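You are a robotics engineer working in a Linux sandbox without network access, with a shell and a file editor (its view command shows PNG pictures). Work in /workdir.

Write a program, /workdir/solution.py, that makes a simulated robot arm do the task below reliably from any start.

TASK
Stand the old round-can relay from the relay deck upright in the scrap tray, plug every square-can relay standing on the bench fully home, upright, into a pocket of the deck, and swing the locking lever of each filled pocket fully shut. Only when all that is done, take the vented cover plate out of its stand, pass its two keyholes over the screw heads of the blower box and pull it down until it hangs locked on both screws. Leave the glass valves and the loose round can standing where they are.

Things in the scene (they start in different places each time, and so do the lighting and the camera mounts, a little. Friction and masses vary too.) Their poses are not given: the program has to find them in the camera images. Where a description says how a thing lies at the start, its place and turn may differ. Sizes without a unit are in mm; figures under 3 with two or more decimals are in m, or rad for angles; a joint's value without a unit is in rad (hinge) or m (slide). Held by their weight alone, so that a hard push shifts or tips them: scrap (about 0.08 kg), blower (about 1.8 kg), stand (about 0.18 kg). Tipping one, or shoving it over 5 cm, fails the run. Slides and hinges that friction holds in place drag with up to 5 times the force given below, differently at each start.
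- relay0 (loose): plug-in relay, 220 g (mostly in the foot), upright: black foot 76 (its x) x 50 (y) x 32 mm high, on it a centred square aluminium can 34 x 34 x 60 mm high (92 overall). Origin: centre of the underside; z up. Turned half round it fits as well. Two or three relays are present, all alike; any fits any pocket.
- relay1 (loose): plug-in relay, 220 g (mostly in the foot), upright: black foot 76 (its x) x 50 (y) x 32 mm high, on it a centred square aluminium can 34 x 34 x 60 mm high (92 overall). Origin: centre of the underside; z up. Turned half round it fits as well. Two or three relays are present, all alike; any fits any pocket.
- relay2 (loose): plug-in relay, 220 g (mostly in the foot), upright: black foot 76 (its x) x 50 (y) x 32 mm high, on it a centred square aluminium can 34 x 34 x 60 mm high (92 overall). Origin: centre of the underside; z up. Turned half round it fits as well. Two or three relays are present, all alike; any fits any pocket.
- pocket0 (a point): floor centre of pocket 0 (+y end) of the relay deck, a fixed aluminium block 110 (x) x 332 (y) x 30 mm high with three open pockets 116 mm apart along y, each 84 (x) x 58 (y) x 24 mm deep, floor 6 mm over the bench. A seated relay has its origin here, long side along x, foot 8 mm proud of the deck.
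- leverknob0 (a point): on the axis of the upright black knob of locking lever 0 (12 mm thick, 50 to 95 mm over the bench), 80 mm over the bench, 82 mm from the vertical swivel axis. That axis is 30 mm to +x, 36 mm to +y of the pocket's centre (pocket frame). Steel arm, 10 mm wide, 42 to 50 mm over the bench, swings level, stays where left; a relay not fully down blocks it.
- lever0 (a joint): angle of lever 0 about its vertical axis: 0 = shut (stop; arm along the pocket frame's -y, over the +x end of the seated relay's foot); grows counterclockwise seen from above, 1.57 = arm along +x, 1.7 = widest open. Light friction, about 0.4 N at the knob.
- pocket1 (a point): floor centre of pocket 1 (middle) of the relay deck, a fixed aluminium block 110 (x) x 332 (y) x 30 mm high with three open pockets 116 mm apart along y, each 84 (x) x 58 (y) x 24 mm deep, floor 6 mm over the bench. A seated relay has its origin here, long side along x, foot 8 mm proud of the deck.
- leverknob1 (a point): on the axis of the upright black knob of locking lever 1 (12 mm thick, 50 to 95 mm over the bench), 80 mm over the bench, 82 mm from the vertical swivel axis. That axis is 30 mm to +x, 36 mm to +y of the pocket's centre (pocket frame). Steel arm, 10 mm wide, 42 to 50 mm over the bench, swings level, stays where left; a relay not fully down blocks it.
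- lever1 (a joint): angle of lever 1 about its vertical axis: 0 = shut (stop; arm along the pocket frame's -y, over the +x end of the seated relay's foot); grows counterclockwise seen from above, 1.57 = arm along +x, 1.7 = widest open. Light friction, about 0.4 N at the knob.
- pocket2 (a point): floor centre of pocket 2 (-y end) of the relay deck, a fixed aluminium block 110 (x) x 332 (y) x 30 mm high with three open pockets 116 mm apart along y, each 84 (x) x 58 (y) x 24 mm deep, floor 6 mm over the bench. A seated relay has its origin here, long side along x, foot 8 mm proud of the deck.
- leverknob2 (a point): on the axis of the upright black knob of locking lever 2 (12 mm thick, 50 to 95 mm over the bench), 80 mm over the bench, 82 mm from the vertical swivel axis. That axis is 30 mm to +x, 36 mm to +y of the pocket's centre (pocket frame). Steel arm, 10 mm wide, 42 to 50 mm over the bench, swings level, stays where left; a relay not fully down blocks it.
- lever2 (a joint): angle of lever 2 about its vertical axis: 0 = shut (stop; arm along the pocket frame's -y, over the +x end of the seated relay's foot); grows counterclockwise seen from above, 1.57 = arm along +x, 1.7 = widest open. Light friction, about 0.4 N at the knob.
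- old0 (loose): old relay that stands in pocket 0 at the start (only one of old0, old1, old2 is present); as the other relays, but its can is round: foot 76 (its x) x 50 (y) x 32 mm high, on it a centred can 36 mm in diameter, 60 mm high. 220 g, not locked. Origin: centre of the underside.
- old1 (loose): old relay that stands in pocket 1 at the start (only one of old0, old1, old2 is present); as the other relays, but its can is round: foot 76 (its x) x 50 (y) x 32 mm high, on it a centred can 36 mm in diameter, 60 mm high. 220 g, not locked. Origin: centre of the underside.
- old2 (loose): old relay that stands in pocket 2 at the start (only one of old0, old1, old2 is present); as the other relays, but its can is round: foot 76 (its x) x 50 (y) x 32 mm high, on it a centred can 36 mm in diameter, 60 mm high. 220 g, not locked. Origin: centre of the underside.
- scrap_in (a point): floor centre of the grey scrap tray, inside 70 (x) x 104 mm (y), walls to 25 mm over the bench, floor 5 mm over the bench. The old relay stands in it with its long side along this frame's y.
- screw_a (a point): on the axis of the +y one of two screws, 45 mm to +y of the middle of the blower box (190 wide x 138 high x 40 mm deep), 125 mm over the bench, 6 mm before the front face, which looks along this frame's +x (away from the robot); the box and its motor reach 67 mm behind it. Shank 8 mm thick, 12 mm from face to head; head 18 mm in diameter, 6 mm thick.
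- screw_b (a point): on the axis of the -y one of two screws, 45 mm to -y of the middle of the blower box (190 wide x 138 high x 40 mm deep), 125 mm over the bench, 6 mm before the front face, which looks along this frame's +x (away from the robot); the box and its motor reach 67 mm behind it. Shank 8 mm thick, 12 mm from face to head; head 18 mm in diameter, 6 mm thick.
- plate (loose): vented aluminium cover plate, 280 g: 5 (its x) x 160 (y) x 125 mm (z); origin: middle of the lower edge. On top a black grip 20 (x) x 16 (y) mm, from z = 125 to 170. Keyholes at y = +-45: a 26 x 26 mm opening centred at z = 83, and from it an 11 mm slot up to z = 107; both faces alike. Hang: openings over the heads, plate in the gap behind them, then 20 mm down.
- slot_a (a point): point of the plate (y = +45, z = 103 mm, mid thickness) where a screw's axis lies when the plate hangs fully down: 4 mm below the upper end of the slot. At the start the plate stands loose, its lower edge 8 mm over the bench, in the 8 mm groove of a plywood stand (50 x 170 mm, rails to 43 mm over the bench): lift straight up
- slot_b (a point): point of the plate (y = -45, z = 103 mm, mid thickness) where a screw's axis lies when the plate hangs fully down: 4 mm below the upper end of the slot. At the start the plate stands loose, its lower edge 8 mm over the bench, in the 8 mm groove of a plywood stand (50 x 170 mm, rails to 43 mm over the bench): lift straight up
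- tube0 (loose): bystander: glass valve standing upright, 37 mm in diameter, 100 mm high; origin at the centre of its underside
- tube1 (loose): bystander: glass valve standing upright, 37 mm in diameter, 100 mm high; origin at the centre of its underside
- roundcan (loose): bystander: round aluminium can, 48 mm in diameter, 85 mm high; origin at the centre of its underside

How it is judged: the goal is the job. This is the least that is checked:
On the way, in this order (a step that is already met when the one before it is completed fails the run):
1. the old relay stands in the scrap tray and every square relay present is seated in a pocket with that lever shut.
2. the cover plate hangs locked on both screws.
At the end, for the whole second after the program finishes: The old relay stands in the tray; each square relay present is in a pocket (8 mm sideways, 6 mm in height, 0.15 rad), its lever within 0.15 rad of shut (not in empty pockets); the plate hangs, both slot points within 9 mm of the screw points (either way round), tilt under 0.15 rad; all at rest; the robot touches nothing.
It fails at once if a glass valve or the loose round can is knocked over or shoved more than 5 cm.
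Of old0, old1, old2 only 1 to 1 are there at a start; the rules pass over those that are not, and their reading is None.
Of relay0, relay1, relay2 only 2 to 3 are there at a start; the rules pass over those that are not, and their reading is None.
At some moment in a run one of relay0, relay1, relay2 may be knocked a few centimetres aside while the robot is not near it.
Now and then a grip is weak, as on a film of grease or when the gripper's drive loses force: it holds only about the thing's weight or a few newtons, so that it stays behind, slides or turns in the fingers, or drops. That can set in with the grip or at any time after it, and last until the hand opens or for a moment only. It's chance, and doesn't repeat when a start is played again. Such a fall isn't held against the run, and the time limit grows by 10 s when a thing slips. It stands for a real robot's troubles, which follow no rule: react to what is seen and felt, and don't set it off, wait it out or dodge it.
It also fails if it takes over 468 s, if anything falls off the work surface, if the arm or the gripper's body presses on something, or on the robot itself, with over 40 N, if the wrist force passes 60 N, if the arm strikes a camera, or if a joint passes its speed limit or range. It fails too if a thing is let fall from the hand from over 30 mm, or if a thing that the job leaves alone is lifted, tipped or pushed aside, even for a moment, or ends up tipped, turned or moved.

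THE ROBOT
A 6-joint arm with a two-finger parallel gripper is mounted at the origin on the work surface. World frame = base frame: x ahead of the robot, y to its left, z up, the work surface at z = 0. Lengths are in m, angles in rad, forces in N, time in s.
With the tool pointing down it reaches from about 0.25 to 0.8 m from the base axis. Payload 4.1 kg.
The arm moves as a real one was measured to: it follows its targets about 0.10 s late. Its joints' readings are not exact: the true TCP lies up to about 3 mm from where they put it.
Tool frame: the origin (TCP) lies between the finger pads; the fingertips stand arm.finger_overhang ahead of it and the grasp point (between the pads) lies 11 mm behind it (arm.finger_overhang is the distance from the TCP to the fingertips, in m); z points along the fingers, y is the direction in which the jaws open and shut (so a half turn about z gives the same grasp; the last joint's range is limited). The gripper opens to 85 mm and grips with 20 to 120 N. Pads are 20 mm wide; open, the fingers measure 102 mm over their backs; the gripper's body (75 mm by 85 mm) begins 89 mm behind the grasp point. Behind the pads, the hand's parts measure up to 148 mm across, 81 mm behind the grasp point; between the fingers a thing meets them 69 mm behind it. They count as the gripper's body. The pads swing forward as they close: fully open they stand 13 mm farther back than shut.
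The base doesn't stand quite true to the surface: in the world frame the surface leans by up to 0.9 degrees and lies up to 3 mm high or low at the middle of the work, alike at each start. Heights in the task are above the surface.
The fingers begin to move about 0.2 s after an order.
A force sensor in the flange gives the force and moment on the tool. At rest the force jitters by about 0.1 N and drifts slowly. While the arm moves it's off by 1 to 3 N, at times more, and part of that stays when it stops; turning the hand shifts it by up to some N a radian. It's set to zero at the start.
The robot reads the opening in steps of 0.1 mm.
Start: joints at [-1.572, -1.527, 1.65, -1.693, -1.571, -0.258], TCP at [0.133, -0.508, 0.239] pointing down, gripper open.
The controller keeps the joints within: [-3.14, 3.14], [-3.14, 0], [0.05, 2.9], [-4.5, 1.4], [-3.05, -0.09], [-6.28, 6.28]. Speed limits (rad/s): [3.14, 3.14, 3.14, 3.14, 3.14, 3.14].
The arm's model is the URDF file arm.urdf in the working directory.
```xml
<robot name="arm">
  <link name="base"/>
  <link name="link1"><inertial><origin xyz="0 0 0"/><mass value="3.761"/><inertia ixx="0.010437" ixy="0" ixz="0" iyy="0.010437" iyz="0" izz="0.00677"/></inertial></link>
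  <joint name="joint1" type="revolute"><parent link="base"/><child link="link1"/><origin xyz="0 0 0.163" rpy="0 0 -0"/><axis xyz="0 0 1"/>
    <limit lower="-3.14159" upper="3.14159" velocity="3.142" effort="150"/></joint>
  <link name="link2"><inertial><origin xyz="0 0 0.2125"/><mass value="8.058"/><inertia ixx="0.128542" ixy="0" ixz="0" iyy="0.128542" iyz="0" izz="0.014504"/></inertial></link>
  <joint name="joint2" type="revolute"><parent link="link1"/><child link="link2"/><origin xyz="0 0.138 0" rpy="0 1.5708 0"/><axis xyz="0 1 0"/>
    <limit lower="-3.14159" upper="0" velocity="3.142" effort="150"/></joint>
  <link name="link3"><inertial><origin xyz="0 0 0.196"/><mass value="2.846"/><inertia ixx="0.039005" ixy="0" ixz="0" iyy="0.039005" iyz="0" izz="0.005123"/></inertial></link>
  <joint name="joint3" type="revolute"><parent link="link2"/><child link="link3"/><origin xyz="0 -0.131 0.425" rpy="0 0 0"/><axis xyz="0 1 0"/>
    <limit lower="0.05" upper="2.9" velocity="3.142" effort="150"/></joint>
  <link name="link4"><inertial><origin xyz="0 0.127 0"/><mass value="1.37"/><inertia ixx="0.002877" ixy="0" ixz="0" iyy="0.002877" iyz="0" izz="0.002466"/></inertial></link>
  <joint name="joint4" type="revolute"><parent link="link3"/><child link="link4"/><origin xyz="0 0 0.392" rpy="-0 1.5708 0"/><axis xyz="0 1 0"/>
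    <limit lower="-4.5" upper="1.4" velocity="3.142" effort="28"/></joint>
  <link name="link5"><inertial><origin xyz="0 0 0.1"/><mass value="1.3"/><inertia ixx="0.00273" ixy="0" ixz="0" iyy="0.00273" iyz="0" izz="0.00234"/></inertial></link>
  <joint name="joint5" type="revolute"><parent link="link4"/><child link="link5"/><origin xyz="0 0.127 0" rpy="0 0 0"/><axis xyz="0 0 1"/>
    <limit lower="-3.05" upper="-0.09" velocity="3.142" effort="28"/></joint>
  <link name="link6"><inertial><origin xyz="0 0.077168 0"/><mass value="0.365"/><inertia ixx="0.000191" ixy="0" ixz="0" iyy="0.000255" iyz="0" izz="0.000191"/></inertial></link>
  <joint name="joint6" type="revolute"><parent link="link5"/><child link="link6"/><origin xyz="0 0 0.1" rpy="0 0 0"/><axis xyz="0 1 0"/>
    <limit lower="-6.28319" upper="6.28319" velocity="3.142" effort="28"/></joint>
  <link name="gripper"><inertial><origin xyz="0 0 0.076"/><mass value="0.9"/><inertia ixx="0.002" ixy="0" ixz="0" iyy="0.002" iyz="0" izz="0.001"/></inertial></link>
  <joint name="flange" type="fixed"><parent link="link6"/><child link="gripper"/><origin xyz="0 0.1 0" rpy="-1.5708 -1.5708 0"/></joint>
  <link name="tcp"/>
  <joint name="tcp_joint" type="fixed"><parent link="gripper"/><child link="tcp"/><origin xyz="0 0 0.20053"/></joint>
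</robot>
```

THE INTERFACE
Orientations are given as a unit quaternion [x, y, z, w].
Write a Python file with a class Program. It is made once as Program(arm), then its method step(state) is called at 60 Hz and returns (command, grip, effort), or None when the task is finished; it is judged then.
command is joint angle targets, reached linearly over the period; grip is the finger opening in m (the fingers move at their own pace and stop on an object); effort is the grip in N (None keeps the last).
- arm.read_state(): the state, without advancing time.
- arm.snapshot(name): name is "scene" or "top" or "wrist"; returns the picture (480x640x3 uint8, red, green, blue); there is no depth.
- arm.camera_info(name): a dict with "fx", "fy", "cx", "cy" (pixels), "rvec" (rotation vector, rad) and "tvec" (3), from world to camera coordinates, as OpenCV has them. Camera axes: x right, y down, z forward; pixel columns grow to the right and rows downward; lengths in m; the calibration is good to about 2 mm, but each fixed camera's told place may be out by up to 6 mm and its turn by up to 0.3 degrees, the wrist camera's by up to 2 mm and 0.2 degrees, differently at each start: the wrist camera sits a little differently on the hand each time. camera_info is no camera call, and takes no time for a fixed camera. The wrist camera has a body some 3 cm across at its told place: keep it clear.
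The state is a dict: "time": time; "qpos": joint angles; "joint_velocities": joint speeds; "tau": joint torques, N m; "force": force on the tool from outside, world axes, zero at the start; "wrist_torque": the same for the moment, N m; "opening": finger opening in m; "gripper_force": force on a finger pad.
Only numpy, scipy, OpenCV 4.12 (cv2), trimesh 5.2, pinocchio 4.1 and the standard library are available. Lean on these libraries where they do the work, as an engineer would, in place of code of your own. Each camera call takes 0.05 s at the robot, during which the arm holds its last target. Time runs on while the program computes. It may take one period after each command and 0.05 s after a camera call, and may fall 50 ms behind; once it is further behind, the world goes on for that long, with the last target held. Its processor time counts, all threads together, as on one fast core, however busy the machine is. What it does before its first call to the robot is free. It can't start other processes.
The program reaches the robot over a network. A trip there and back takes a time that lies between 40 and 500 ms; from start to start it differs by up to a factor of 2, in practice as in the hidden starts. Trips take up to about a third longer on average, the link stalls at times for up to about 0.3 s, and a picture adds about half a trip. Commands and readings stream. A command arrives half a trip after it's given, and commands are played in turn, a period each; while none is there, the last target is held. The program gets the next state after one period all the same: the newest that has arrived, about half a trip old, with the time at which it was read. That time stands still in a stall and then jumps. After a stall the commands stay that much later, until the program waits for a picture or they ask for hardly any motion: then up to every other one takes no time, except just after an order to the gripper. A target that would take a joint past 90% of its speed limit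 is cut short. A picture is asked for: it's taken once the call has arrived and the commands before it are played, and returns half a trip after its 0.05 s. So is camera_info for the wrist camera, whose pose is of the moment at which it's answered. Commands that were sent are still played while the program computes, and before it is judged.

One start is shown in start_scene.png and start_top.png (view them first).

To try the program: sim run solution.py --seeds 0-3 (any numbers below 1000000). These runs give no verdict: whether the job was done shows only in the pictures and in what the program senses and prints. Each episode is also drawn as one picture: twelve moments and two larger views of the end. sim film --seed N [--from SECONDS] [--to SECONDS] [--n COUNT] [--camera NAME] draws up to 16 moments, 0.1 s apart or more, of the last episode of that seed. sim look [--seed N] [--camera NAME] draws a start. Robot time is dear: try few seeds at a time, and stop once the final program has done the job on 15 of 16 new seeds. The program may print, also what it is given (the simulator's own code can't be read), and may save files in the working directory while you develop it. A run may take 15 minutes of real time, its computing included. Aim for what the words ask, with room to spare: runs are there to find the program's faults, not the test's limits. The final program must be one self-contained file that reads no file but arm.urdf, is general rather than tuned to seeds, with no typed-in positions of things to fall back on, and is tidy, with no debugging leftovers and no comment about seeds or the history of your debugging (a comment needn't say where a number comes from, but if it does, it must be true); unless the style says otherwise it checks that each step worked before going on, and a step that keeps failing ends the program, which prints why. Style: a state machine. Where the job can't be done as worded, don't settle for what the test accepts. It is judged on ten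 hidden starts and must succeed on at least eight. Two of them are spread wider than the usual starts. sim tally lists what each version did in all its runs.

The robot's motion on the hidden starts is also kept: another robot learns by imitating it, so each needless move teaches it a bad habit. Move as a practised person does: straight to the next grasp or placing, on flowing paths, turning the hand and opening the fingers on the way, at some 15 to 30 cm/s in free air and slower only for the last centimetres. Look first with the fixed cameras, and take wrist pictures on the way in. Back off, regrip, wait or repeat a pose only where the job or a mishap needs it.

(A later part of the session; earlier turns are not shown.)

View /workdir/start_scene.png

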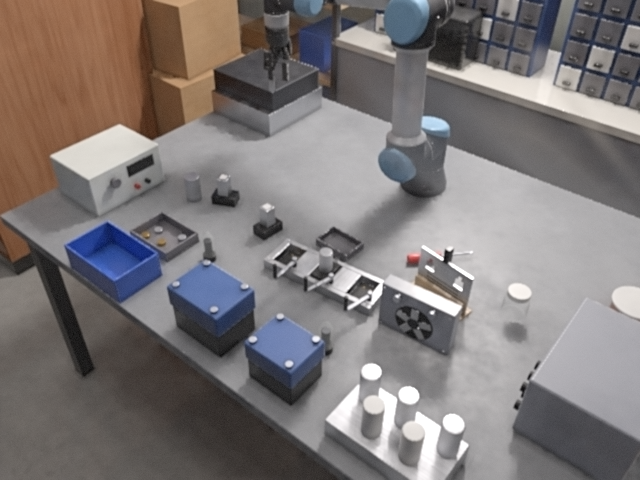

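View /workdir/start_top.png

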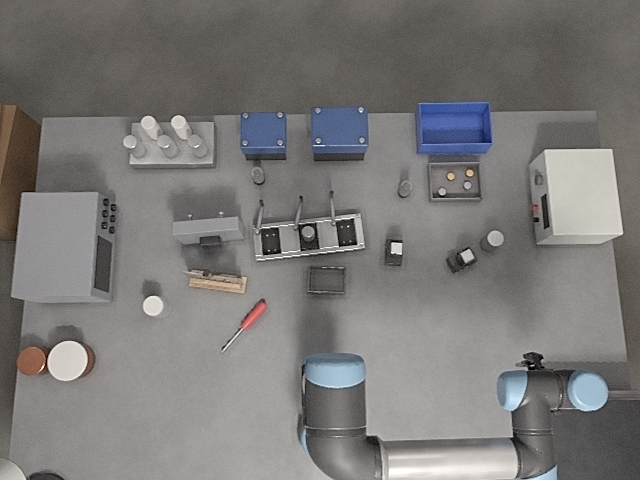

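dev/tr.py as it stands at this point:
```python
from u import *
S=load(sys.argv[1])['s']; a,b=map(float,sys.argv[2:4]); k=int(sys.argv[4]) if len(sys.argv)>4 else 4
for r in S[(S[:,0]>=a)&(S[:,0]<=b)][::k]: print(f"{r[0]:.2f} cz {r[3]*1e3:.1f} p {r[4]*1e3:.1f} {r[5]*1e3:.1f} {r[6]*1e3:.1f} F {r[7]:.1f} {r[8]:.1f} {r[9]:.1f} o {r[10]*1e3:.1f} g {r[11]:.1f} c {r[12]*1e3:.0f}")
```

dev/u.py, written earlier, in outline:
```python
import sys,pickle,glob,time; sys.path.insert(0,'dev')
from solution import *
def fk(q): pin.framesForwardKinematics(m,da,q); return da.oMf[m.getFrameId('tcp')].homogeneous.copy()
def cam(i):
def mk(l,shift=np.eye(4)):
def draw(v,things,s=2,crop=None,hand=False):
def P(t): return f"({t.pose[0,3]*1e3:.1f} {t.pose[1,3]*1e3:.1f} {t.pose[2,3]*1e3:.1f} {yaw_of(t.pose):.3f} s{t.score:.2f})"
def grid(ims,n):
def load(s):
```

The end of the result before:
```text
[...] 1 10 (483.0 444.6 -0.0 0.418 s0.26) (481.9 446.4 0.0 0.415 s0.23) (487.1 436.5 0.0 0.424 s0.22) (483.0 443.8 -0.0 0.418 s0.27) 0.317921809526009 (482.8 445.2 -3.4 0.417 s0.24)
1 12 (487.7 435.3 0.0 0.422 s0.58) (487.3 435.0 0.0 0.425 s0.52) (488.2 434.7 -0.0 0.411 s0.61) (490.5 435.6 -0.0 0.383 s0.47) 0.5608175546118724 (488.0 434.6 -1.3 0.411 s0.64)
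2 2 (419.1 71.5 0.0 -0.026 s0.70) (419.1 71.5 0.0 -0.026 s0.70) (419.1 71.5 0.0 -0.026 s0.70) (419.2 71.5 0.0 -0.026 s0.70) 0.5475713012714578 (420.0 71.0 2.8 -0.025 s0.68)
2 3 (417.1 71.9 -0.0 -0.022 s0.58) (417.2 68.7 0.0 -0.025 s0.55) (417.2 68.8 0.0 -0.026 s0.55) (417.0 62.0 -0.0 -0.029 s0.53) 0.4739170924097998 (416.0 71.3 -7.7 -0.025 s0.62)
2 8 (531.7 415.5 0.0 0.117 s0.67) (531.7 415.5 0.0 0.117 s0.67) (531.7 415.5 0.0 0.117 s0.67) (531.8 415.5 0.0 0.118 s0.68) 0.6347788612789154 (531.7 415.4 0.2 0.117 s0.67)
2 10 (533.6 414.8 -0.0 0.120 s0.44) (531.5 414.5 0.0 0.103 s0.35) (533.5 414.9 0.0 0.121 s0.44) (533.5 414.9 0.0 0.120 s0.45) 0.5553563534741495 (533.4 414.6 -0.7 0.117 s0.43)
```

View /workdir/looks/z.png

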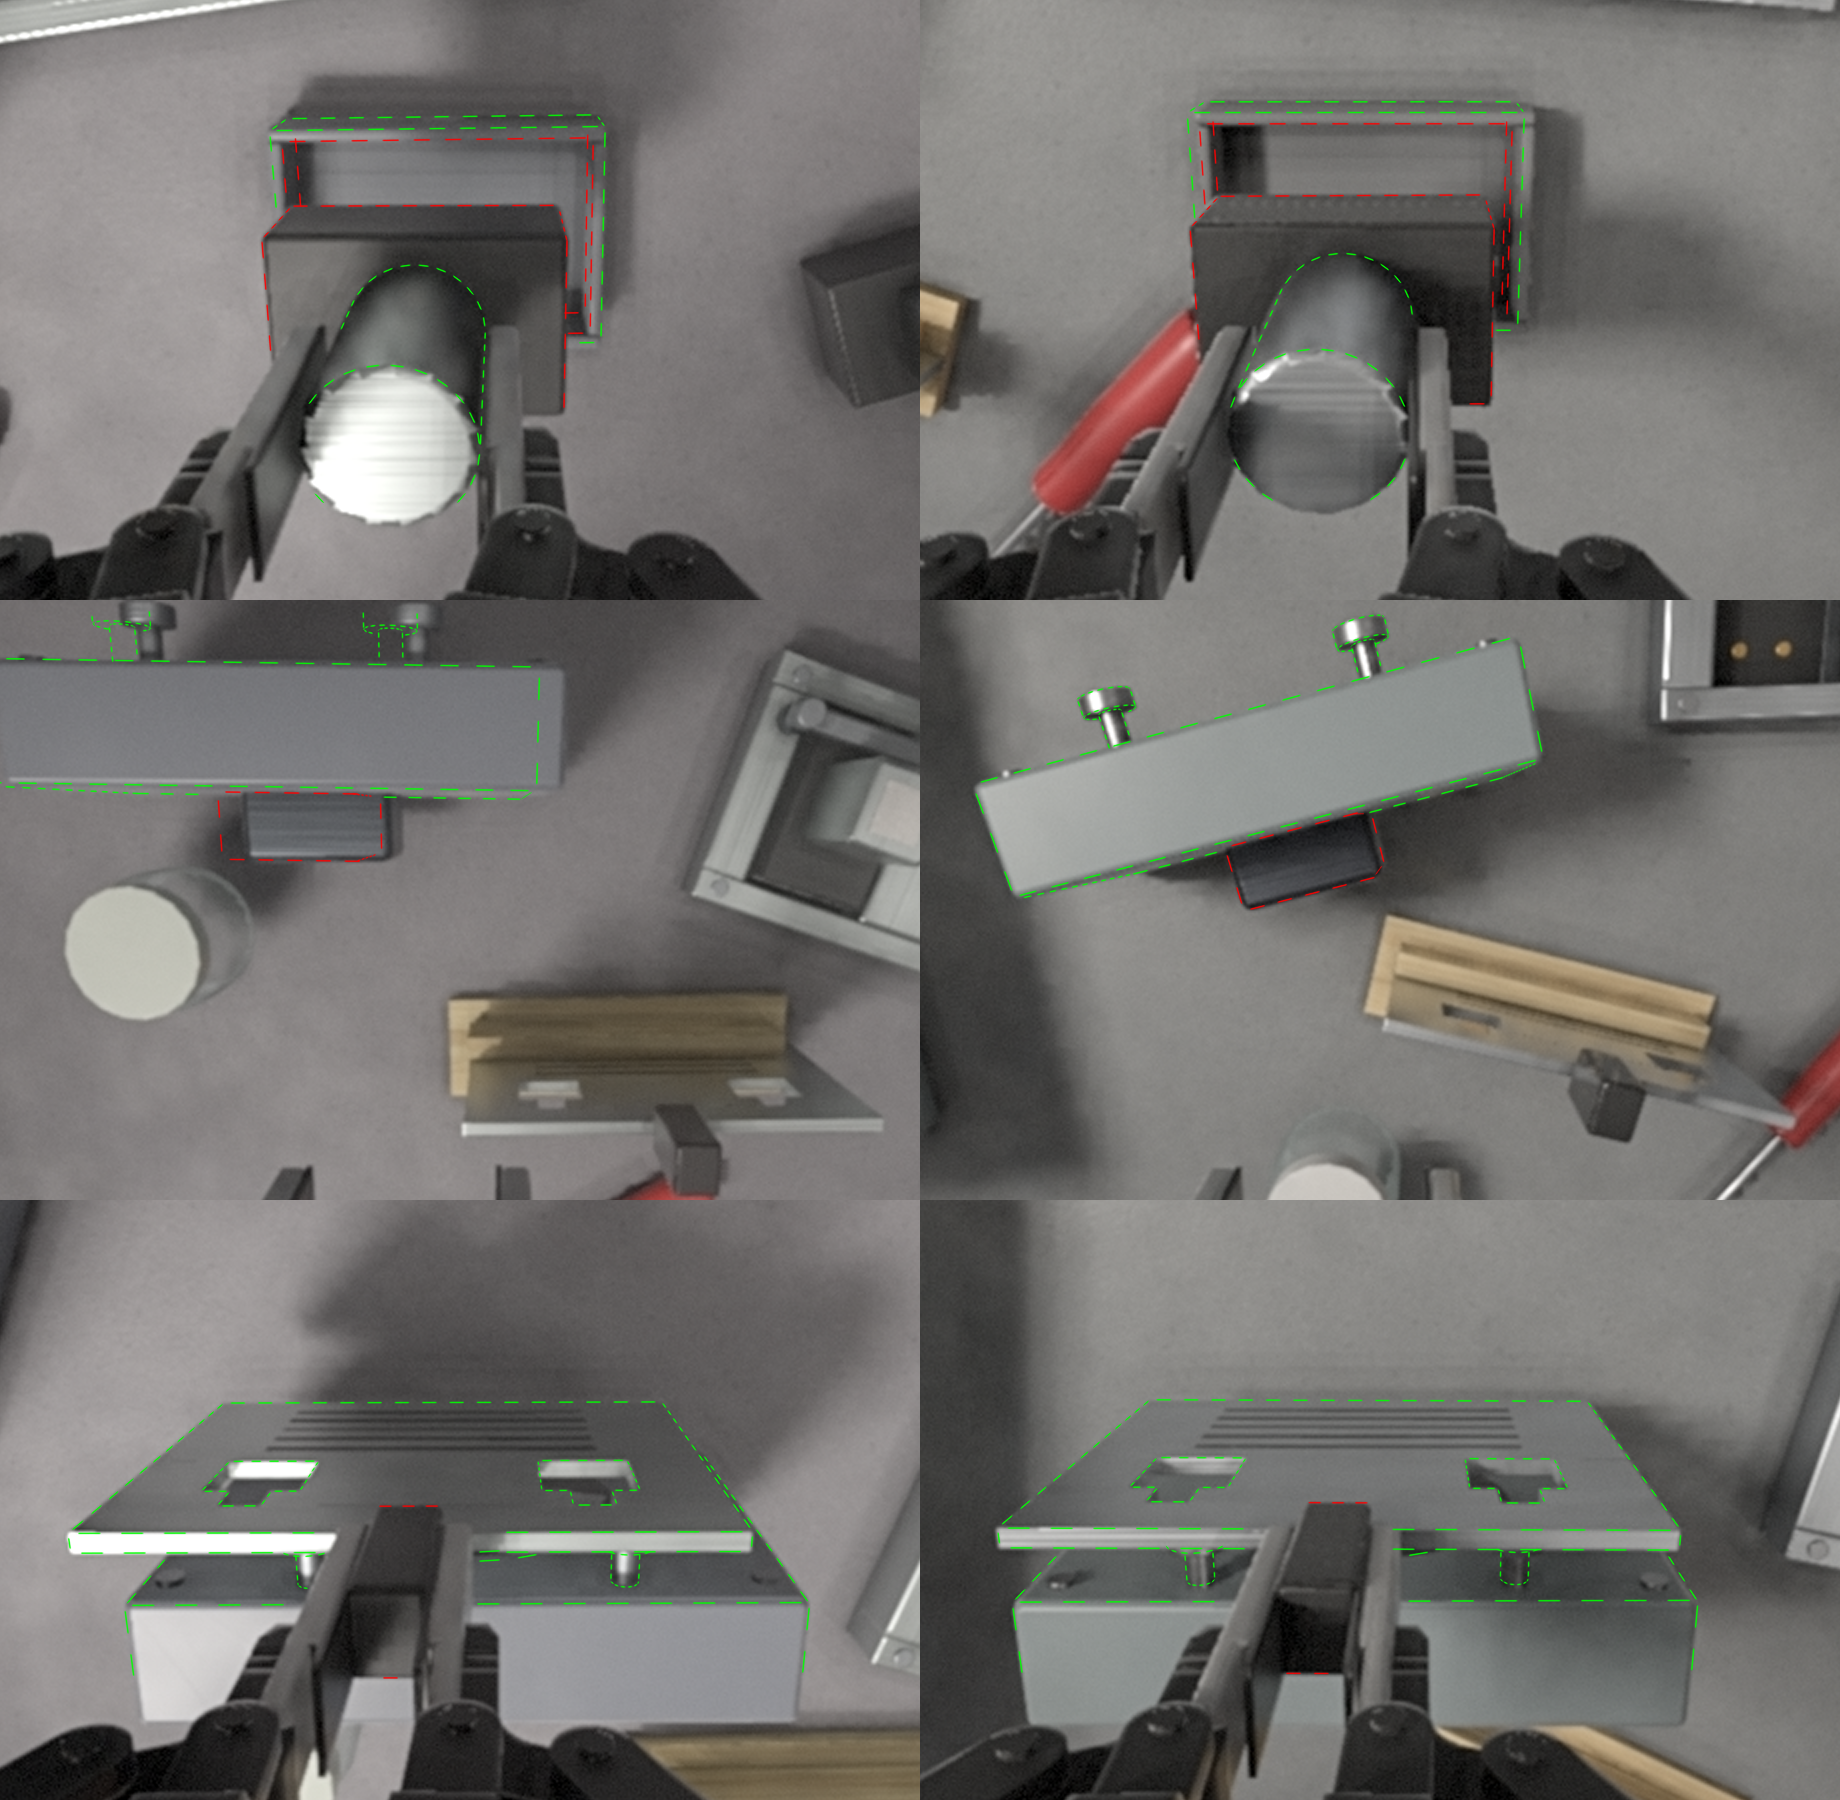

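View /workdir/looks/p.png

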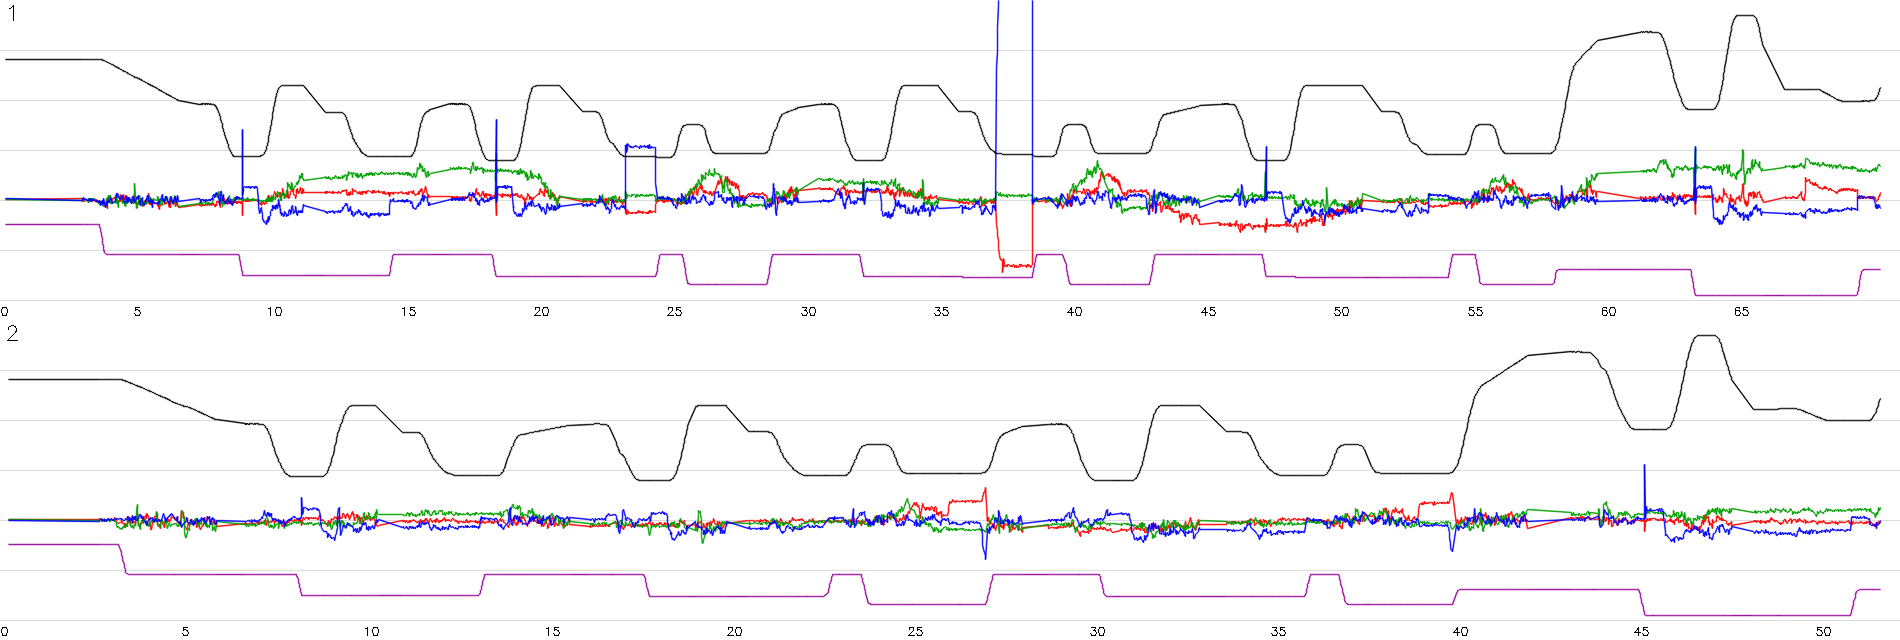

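```bash
cd /workdir; python3 dev/tr.py 1 34.9 37.6 3; echo; python3 dev/tr.py 1 47.9 48.6 2; echo; python3 dev/tr.py 1 22.9 23.5 3; echo;  python3 dev/tr.py 2 25.6 27.1 5; python3 - <<'E'
import sys; sys.path.insert(0,'dev')
from u import *
for s in (1,2):
    S=load(s)['s']; m=S[:,11]>5; o=np.where(m,S[:,10]*1e3,0); i=np.nonzero(np.diff(o))[0]+1
    print(' '.join(f"{S[k,0]:.2f}:{o[k]:.2f}" for k in i))
E
```

```text
34.90 cz 149.5 p 535.7 -6.2 190.8 F 1.2 -1.2 -2.2 o 33.1 g 20.7 c 0
34.95 cz 147.6 p 538.2 6.7 190.9 F 0.4 -0.4 -2.0 o 33.1 g 20.7 c 0
35.05 cz 147.0 p 543.2 32.6 190.9 F 0.7 -0.6 -2.2 o 33.1 g 20.7 c 0
35.10 cz 147.0 p 545.7 45.4 190.8 F 0.8 -0.0 -1.1 o 33.1 g 20.7 c 0
35.16 cz 147.0 p 548.5 59.8 190.5 F 0.0 -0.8 -1.4 o 33.1 g 20.7 c 0
35.93 cz 146.9 p 554.9 94.0 146.8 F -0.3 -0.0 -1.5 o 33.1 g 20.7 c 0
35.98 cz 146.0 p 554.9 94.0 146.8 F -0.7 0.3 -1.5 o 33.1 g 20.7 c 0
36.05 cz 143.3 p 554.9 94.0 146.8 F -0.4 -0.1 -1.1 o 33.1 g 19.5 c 0
36.10 cz 138.5 p 554.9 94.0 146.8 F -0.4 0.2 -1.5 o 32.9 g 22.9 c 0
36.15 cz 131.9 p 554.9 94.0 146.8 F -0.5 -0.0 -1.8 o 32.9 g 22.9 c 0
36.16 cz 124.5 p 554.9 94.0 146.8 F -0.4 0.3 -1.6 o 32.9 g 22.9 c 0
36.17 cz 117.1 p 554.9 94.0 146.8 F -0.6 0.2 -1.7 o 32.9 g 22.9 c 0
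36.22 cz 109.8 p 554.9 94.0 146.8 F -0.6 0.1 -1.7 o 32.9 g 22.9 c 0
36.27 cz 103.6 p 554.9 94.0 146.8 F -0.5 0.1 -1.7 o 32.9 g 22.9 c 0
36.32 cz 98.9 p 554.9 94.0 146.8 F -0.5 -0.1 -1.8 o 32.9 g 22.9 c 0
36.45 cz 95.3 p 554.9 94.0 146.6 F -0.7 -0.1 -1.3 o 32.9 g 22.9 c 0
36.50 cz 91.8 p 554.9 94.0 146.2 F -0.2 0.0 -1.4 o 32.9 g 22.9 c 0
36.55 cz 88.3 p 554.9 93.9 144.7 F -0.4 0.2 -1.1 o 32.9 g 22.9 c 0
36.60 cz 84.8 p 554.8 93.9 141.6 F -0.4 -0.4 -0.2 o 32.9 g 22.9 c 0
36.65 cz 81.4 p 554.6 93.9 136.6 F -0.5 0.1 -0.6 o 32.9 g 22.9 c 0
36.70 cz 78.6 p 554.2 93.8 130.1 F -0.4 -0.3 -0.2 o 32.9 g 22.9 c 0
36.75 cz 76.8 p 553.8 93.7 123.0 F -0.1 -0.0 -1.4 o 32.9 g 22.9 c 0
36.80 cz 75.5 p 553.4 93.6 115.7 F -1.2 -0.1 -2.9 o 32.9 g 22.9 c 0
36.83 cz 74.3 p 553.2 93.6 111.0 F -1.2 -1.0 -2.4 o 32.9 g 22.9 c 0
36.83 cz 73.2 p 553.2 93.6 111.0 F -1.2 -1.0 -2.4 o 32.9 g 22.9 c 0
36.83 cz 72.5 p 553.2 93.6 111.0 F -1.2 -1.0 -2.4 o 32.9 g 22.9 c 0
36.88 cz 72.3 p 553.0 93.5 105.8 F -0.6 -0.1 -2.2 o 32.9 g 22.9 c 0
36.92 cz 72.3 p 552.9 93.5 100.6 F 0.1 -0.2 -2.1 o 32.9 g 22.9 c 0
36.98 cz 72.3 p 552.9 93.5 96.5 F -0.7 -0.0 -1.3 o 32.9 g 22.9 c 0
37.16 cz 72.3 p 552.9 93.5 84.1 F -0.7 0.1 -2.8 o 32.9 g 22.9 c 0
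37.17 cz 72.3 p 552.8 93.5 83.5 F -0.0 0.2 -2.6 o 32.9 g 22.9 c 0
37.23 cz 72.3 p 552.9 93.5 82.2 F -0.2 -0.2 -1.0 o 32.9 g 22.9 c 0
37.27 cz 72.3 p 553.0 93.5 80.3 F -0.3 0.3 -1.2 o 32.9 g 22.9 c 0
37.33 cz 72.3 p 553.0 93.5 78.3 F -0.2 -0.0 -1.6 o 32.9 g 22.9 c 0
37.40 cz 72.3 p 554.0 93.5 77.4 F -7.1 1.5 34.4 o 32.9 g 26.3 c 0
37.45 cz 72.3 p 554.6 93.4 77.2 F -9.6 0.9 45.8 o 32.9 g 27.3 c 0
37.50 cz 72.3 p 555.1 93.4 77.0 F -11.9 1.4 53.9 o 32.9 g 28.0 c 0
37.52 cz 72.3 p 555.2 93.4 76.9 F -11.9 0.9 54.7 o 32.9 g 28.1 c 0
37.57 cz 72.3 p 555.4 93.4 76.6 F -12.1 1.0 58.3 o 32.9 g 28.8 c 0

47.90 cz 129.8 p 506.8 -443.6 66.1 F -5.1 0.4 1.5 o 33.1 g 21.1 c 0
47.93 cz 139.1 p 506.8 -443.6 66.1 F -5.0 0.2 1.4 o 33.1 g 21.1 c 0
47.97 cz 148.4 p 506.8 -443.6 66.1 F -5.3 0.3 1.2 o 33.1 g 21.1 c 0
48.00 cz 157.2 p 506.8 -443.6 66.1 F -5.1 0.4 1.7 o 33.1 g 21.1 c 0
48.03 cz 165.3 p 506.8 -443.6 66.1 F -5.2 0.2 1.6 o 33.1 g 21.1 c 0
48.17 cz 172.2 p 506.7 -443.4 66.4 F -5.1 0.4 -2.7 o 33.1 g 20.7 c 0
48.20 cz 178.0 p 506.6 -443.3 67.1 F -4.2 0.6 -3.7 o 33.1 g 20.7 c 0
48.21 cz 182.7 p 506.6 -443.3 67.4 F -4.2 0.8 -3.7 o 33.1 g 20.7 c 0
48.21 cz 186.3 p 506.6 -443.3 67.4 F -4.2 0.8 -3.7 o 33.1 g 20.7 c 0
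48.22 cz 188.8 p 506.5 -443.2 67.7 F -4.2 0.7 -3.6 o 33.1 g 20.7 c 0
48.25 cz 190.2 p 506.5 -443.2 69.6 F -5.3 0.6 -3.6 o 33.1 g 20.7 c 0
48.28 cz 190.8 p 506.5 -443.1 72.3 F -4.7 0.4 -4.2 o 33.1 g 20.7 c 0
48.32 cz 191.0 p 506.5 -443.1 76.1 F -5.1 0.4 -4.0 o 33.1 g 20.7 c 0
48.35 cz 191.0 p 506.5 -443.1 80.8 F -5.2 0.2 -4.7 o 33.1 g 20.7 c 0
48.47 cz 191.0 p 506.6 -443.3 105.0 F -5.4 0.4 -2.8 o 33.1 g 20.7 c 0
48.50 cz 191.0 p 506.6 -443.3 113.6 F -5.4 1.0 -3.0 o 33.1 g 20.7 c 0
48.53 cz 191.0 p 506.7 -443.4 122.7 F -4.7 0.2 -1.7 o 33.1 g 20.7 c 0
48.55 cz 191.0 p 506.7 -443.4 127.3 F -5.2 -0.5 -2.4 o 33.1 g 20.2 c 0
48.55 cz 191.0 p 506.7 -443.4 127.3 F -5.2 -0.5 -2.4 o 33.1 g 20.2 c 0
48.58 cz 191.0 p 506.8 -443.1 136.5 F -4.4 -0.2 -2.6 o 33.0 g 23.4 c 0

22.90 cz 71.4 p 565.6 -21.0 95.8 F 0.1 0.2 -1.8 o 33.1 g 20.8 c 0
22.92 cz 71.3 p 565.6 -21.0 95.4 F -0.1 0.3 -1.7 o 33.1 g 20.8 c 0
22.97 cz 71.3 p 565.8 -21.0 94.1 F -0.2 0.5 -0.2 o 33.1 g 20.8 c 0
23.02 cz 71.3 p 565.9 -21.0 91.8 F -0.2 0.7 -0.6 o 33.1 g 20.8 c 0
23.07 cz 71.3 p 565.9 -21.1 88.7 F -0.2 0.7 -1.0 o 33.1 g 20.8 c 0
23.12 cz 71.3 p 565.8 -21.0 84.7 F -0.5 -0.3 -1.9 o 33.1 g 20.8 c 0
23.18 cz 71.3 p 565.8 -21.0 81.4 F 0.3 0.0 -1.7 o 33.1 g 20.8 c 0
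23.23 cz 71.3 p 565.7 -21.0 78.5 F 0.6 -0.2 -1.9 o 33.1 g 20.8 c 0
23.29 cz 71.3 p 565.7 -21.0 75.9 F 0.0 -0.1 -1.0 o 33.1 g 20.8 c 0
23.34 cz 71.3 p 565.7 -21.0 74.4 F -1.0 -0.2 -1.3 o 33.1 g 20.8 c 0
23.39 cz 71.3 p 565.7 -21.0 73.2 F -0.3 -0.2 -1.4 o 33.1 g 20.8 c 0
23.43 cz 71.3 p 565.7 -21.0 72.5 F -0.1 0.2 -1.4 o 33.1 g 20.8 c 0
23.48 cz 71.3 p 565.9 -21.1 72.0 F -2.8 1.0 11.2 o 33.1 g 22.1 c 0

25.61 cz 78.0 p 606.1 -81.3 78.1 F 2.3 -0.7 0.0 o 26.0 g 0.9 c 26
25.69 cz 78.0 p 596.4 -83.9 78.1 F 2.4 -1.6 1.1 o 26.0 g 0.9 c 26
25.78 cz 78.0 p 585.5 -85.2 78.1 F 2.3 -1.5 -0.2 o 26.0 g 0.8 c 26
25.84 cz 78.0 p 579.1 -85.4 78.2 F 0.9 -2.0 -0.4 o 26.0 g 0.8 c 26
25.93 cz 78.0 p 571.7 -85.1 78.2 F 1.7 -1.9 -0.1 o 26.0 g 0.8 c 26
26.03 cz 78.0 p 566.4 -84.4 78.2 F 0.9 -1.3 -0.1 o 26.0 g 0.7 c 26
26.10 cz 78.0 p 565.3 -84.2 78.2 F 1.0 -1.9 0.4 o 26.0 g 0.7 c 26
26.17 cz 78.0 p 565.0 -84.2 78.2 F 3.7 -2.0 -0.9 o 26.0 g 1.8 c 26
26.23 cz 78.0 p 565.0 -84.1 78.2 F 3.8 -2.1 -0.4 o 26.0 g 2.0 c 26
26.31 cz 78.0 p 565.0 -84.1 78.2 F 3.7 -2.1 -0.5 o 26.0 g 2.0 c 26
26.37 cz 78.0 p 565.0 -84.1 78.2 F 3.7 -1.9 -0.9 o 26.0 g 2.0 c 26
26.50 cz 78.0 p 565.0 -84.1 78.2 F 3.8 -1.8 -0.8 o 26.0 g 2.0 c 26
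26.58 cz 78.0 p 565.0 -84.1 78.2 F 3.6 -2.1 -0.4 o 26.0 g 2.0 c 26
26.68 cz 78.6 p 565.0 -84.1 78.2 F 3.6 -2.0 -0.2 o 26.0 g 2.0 c 56
26.77 cz 83.0 p 565.0 -84.1 78.2 F 3.8 -1.9 -0.6 o 26.0 g 2.0 c 56
26.86 cz 93.6 p 565.0 -84.1 78.2 F 3.5 -2.0 -0.4 o 26.0 g 2.0 c 56
26.93 cz 110.0 p 565.0 -84.1 78.2 F 3.8 -1.9 -0.6 o 26.0 g 2.0 c 56
27.02 cz 127.2 p 565.0 -84.1 78.2 F 3.7 -2.2 -1.3 o 26.0 g 2.0 c 56
27.08 cz 138.8 p 564.9 -84.0 78.6 F 5.1 -2.0 -5.8 o 26.0 g 2.8 c 56
9.09:35.20 9.11:34.76 14.61:0.00 18.60:33.22 18.62:33.11 24.59:33.66 24.63:0.00 32.39:33.11 36.08:32.89 38.71:0.00 47.48:33.11 48.58:33.00 54.31:0.00 63.56:15.40 63.58:14.63 69.63:15.18 69.65:0.00
8.32:34.76 13.21:35.31 13.22:0.00 17.90:33.11 17.92:33.22 18.41:33.11 22.81:0.00 30.48:33.11 35.94:33.66 35.98:0.00 45.31:15.40 45.33:14.63 50.98:15.18 50.99:0.00
```

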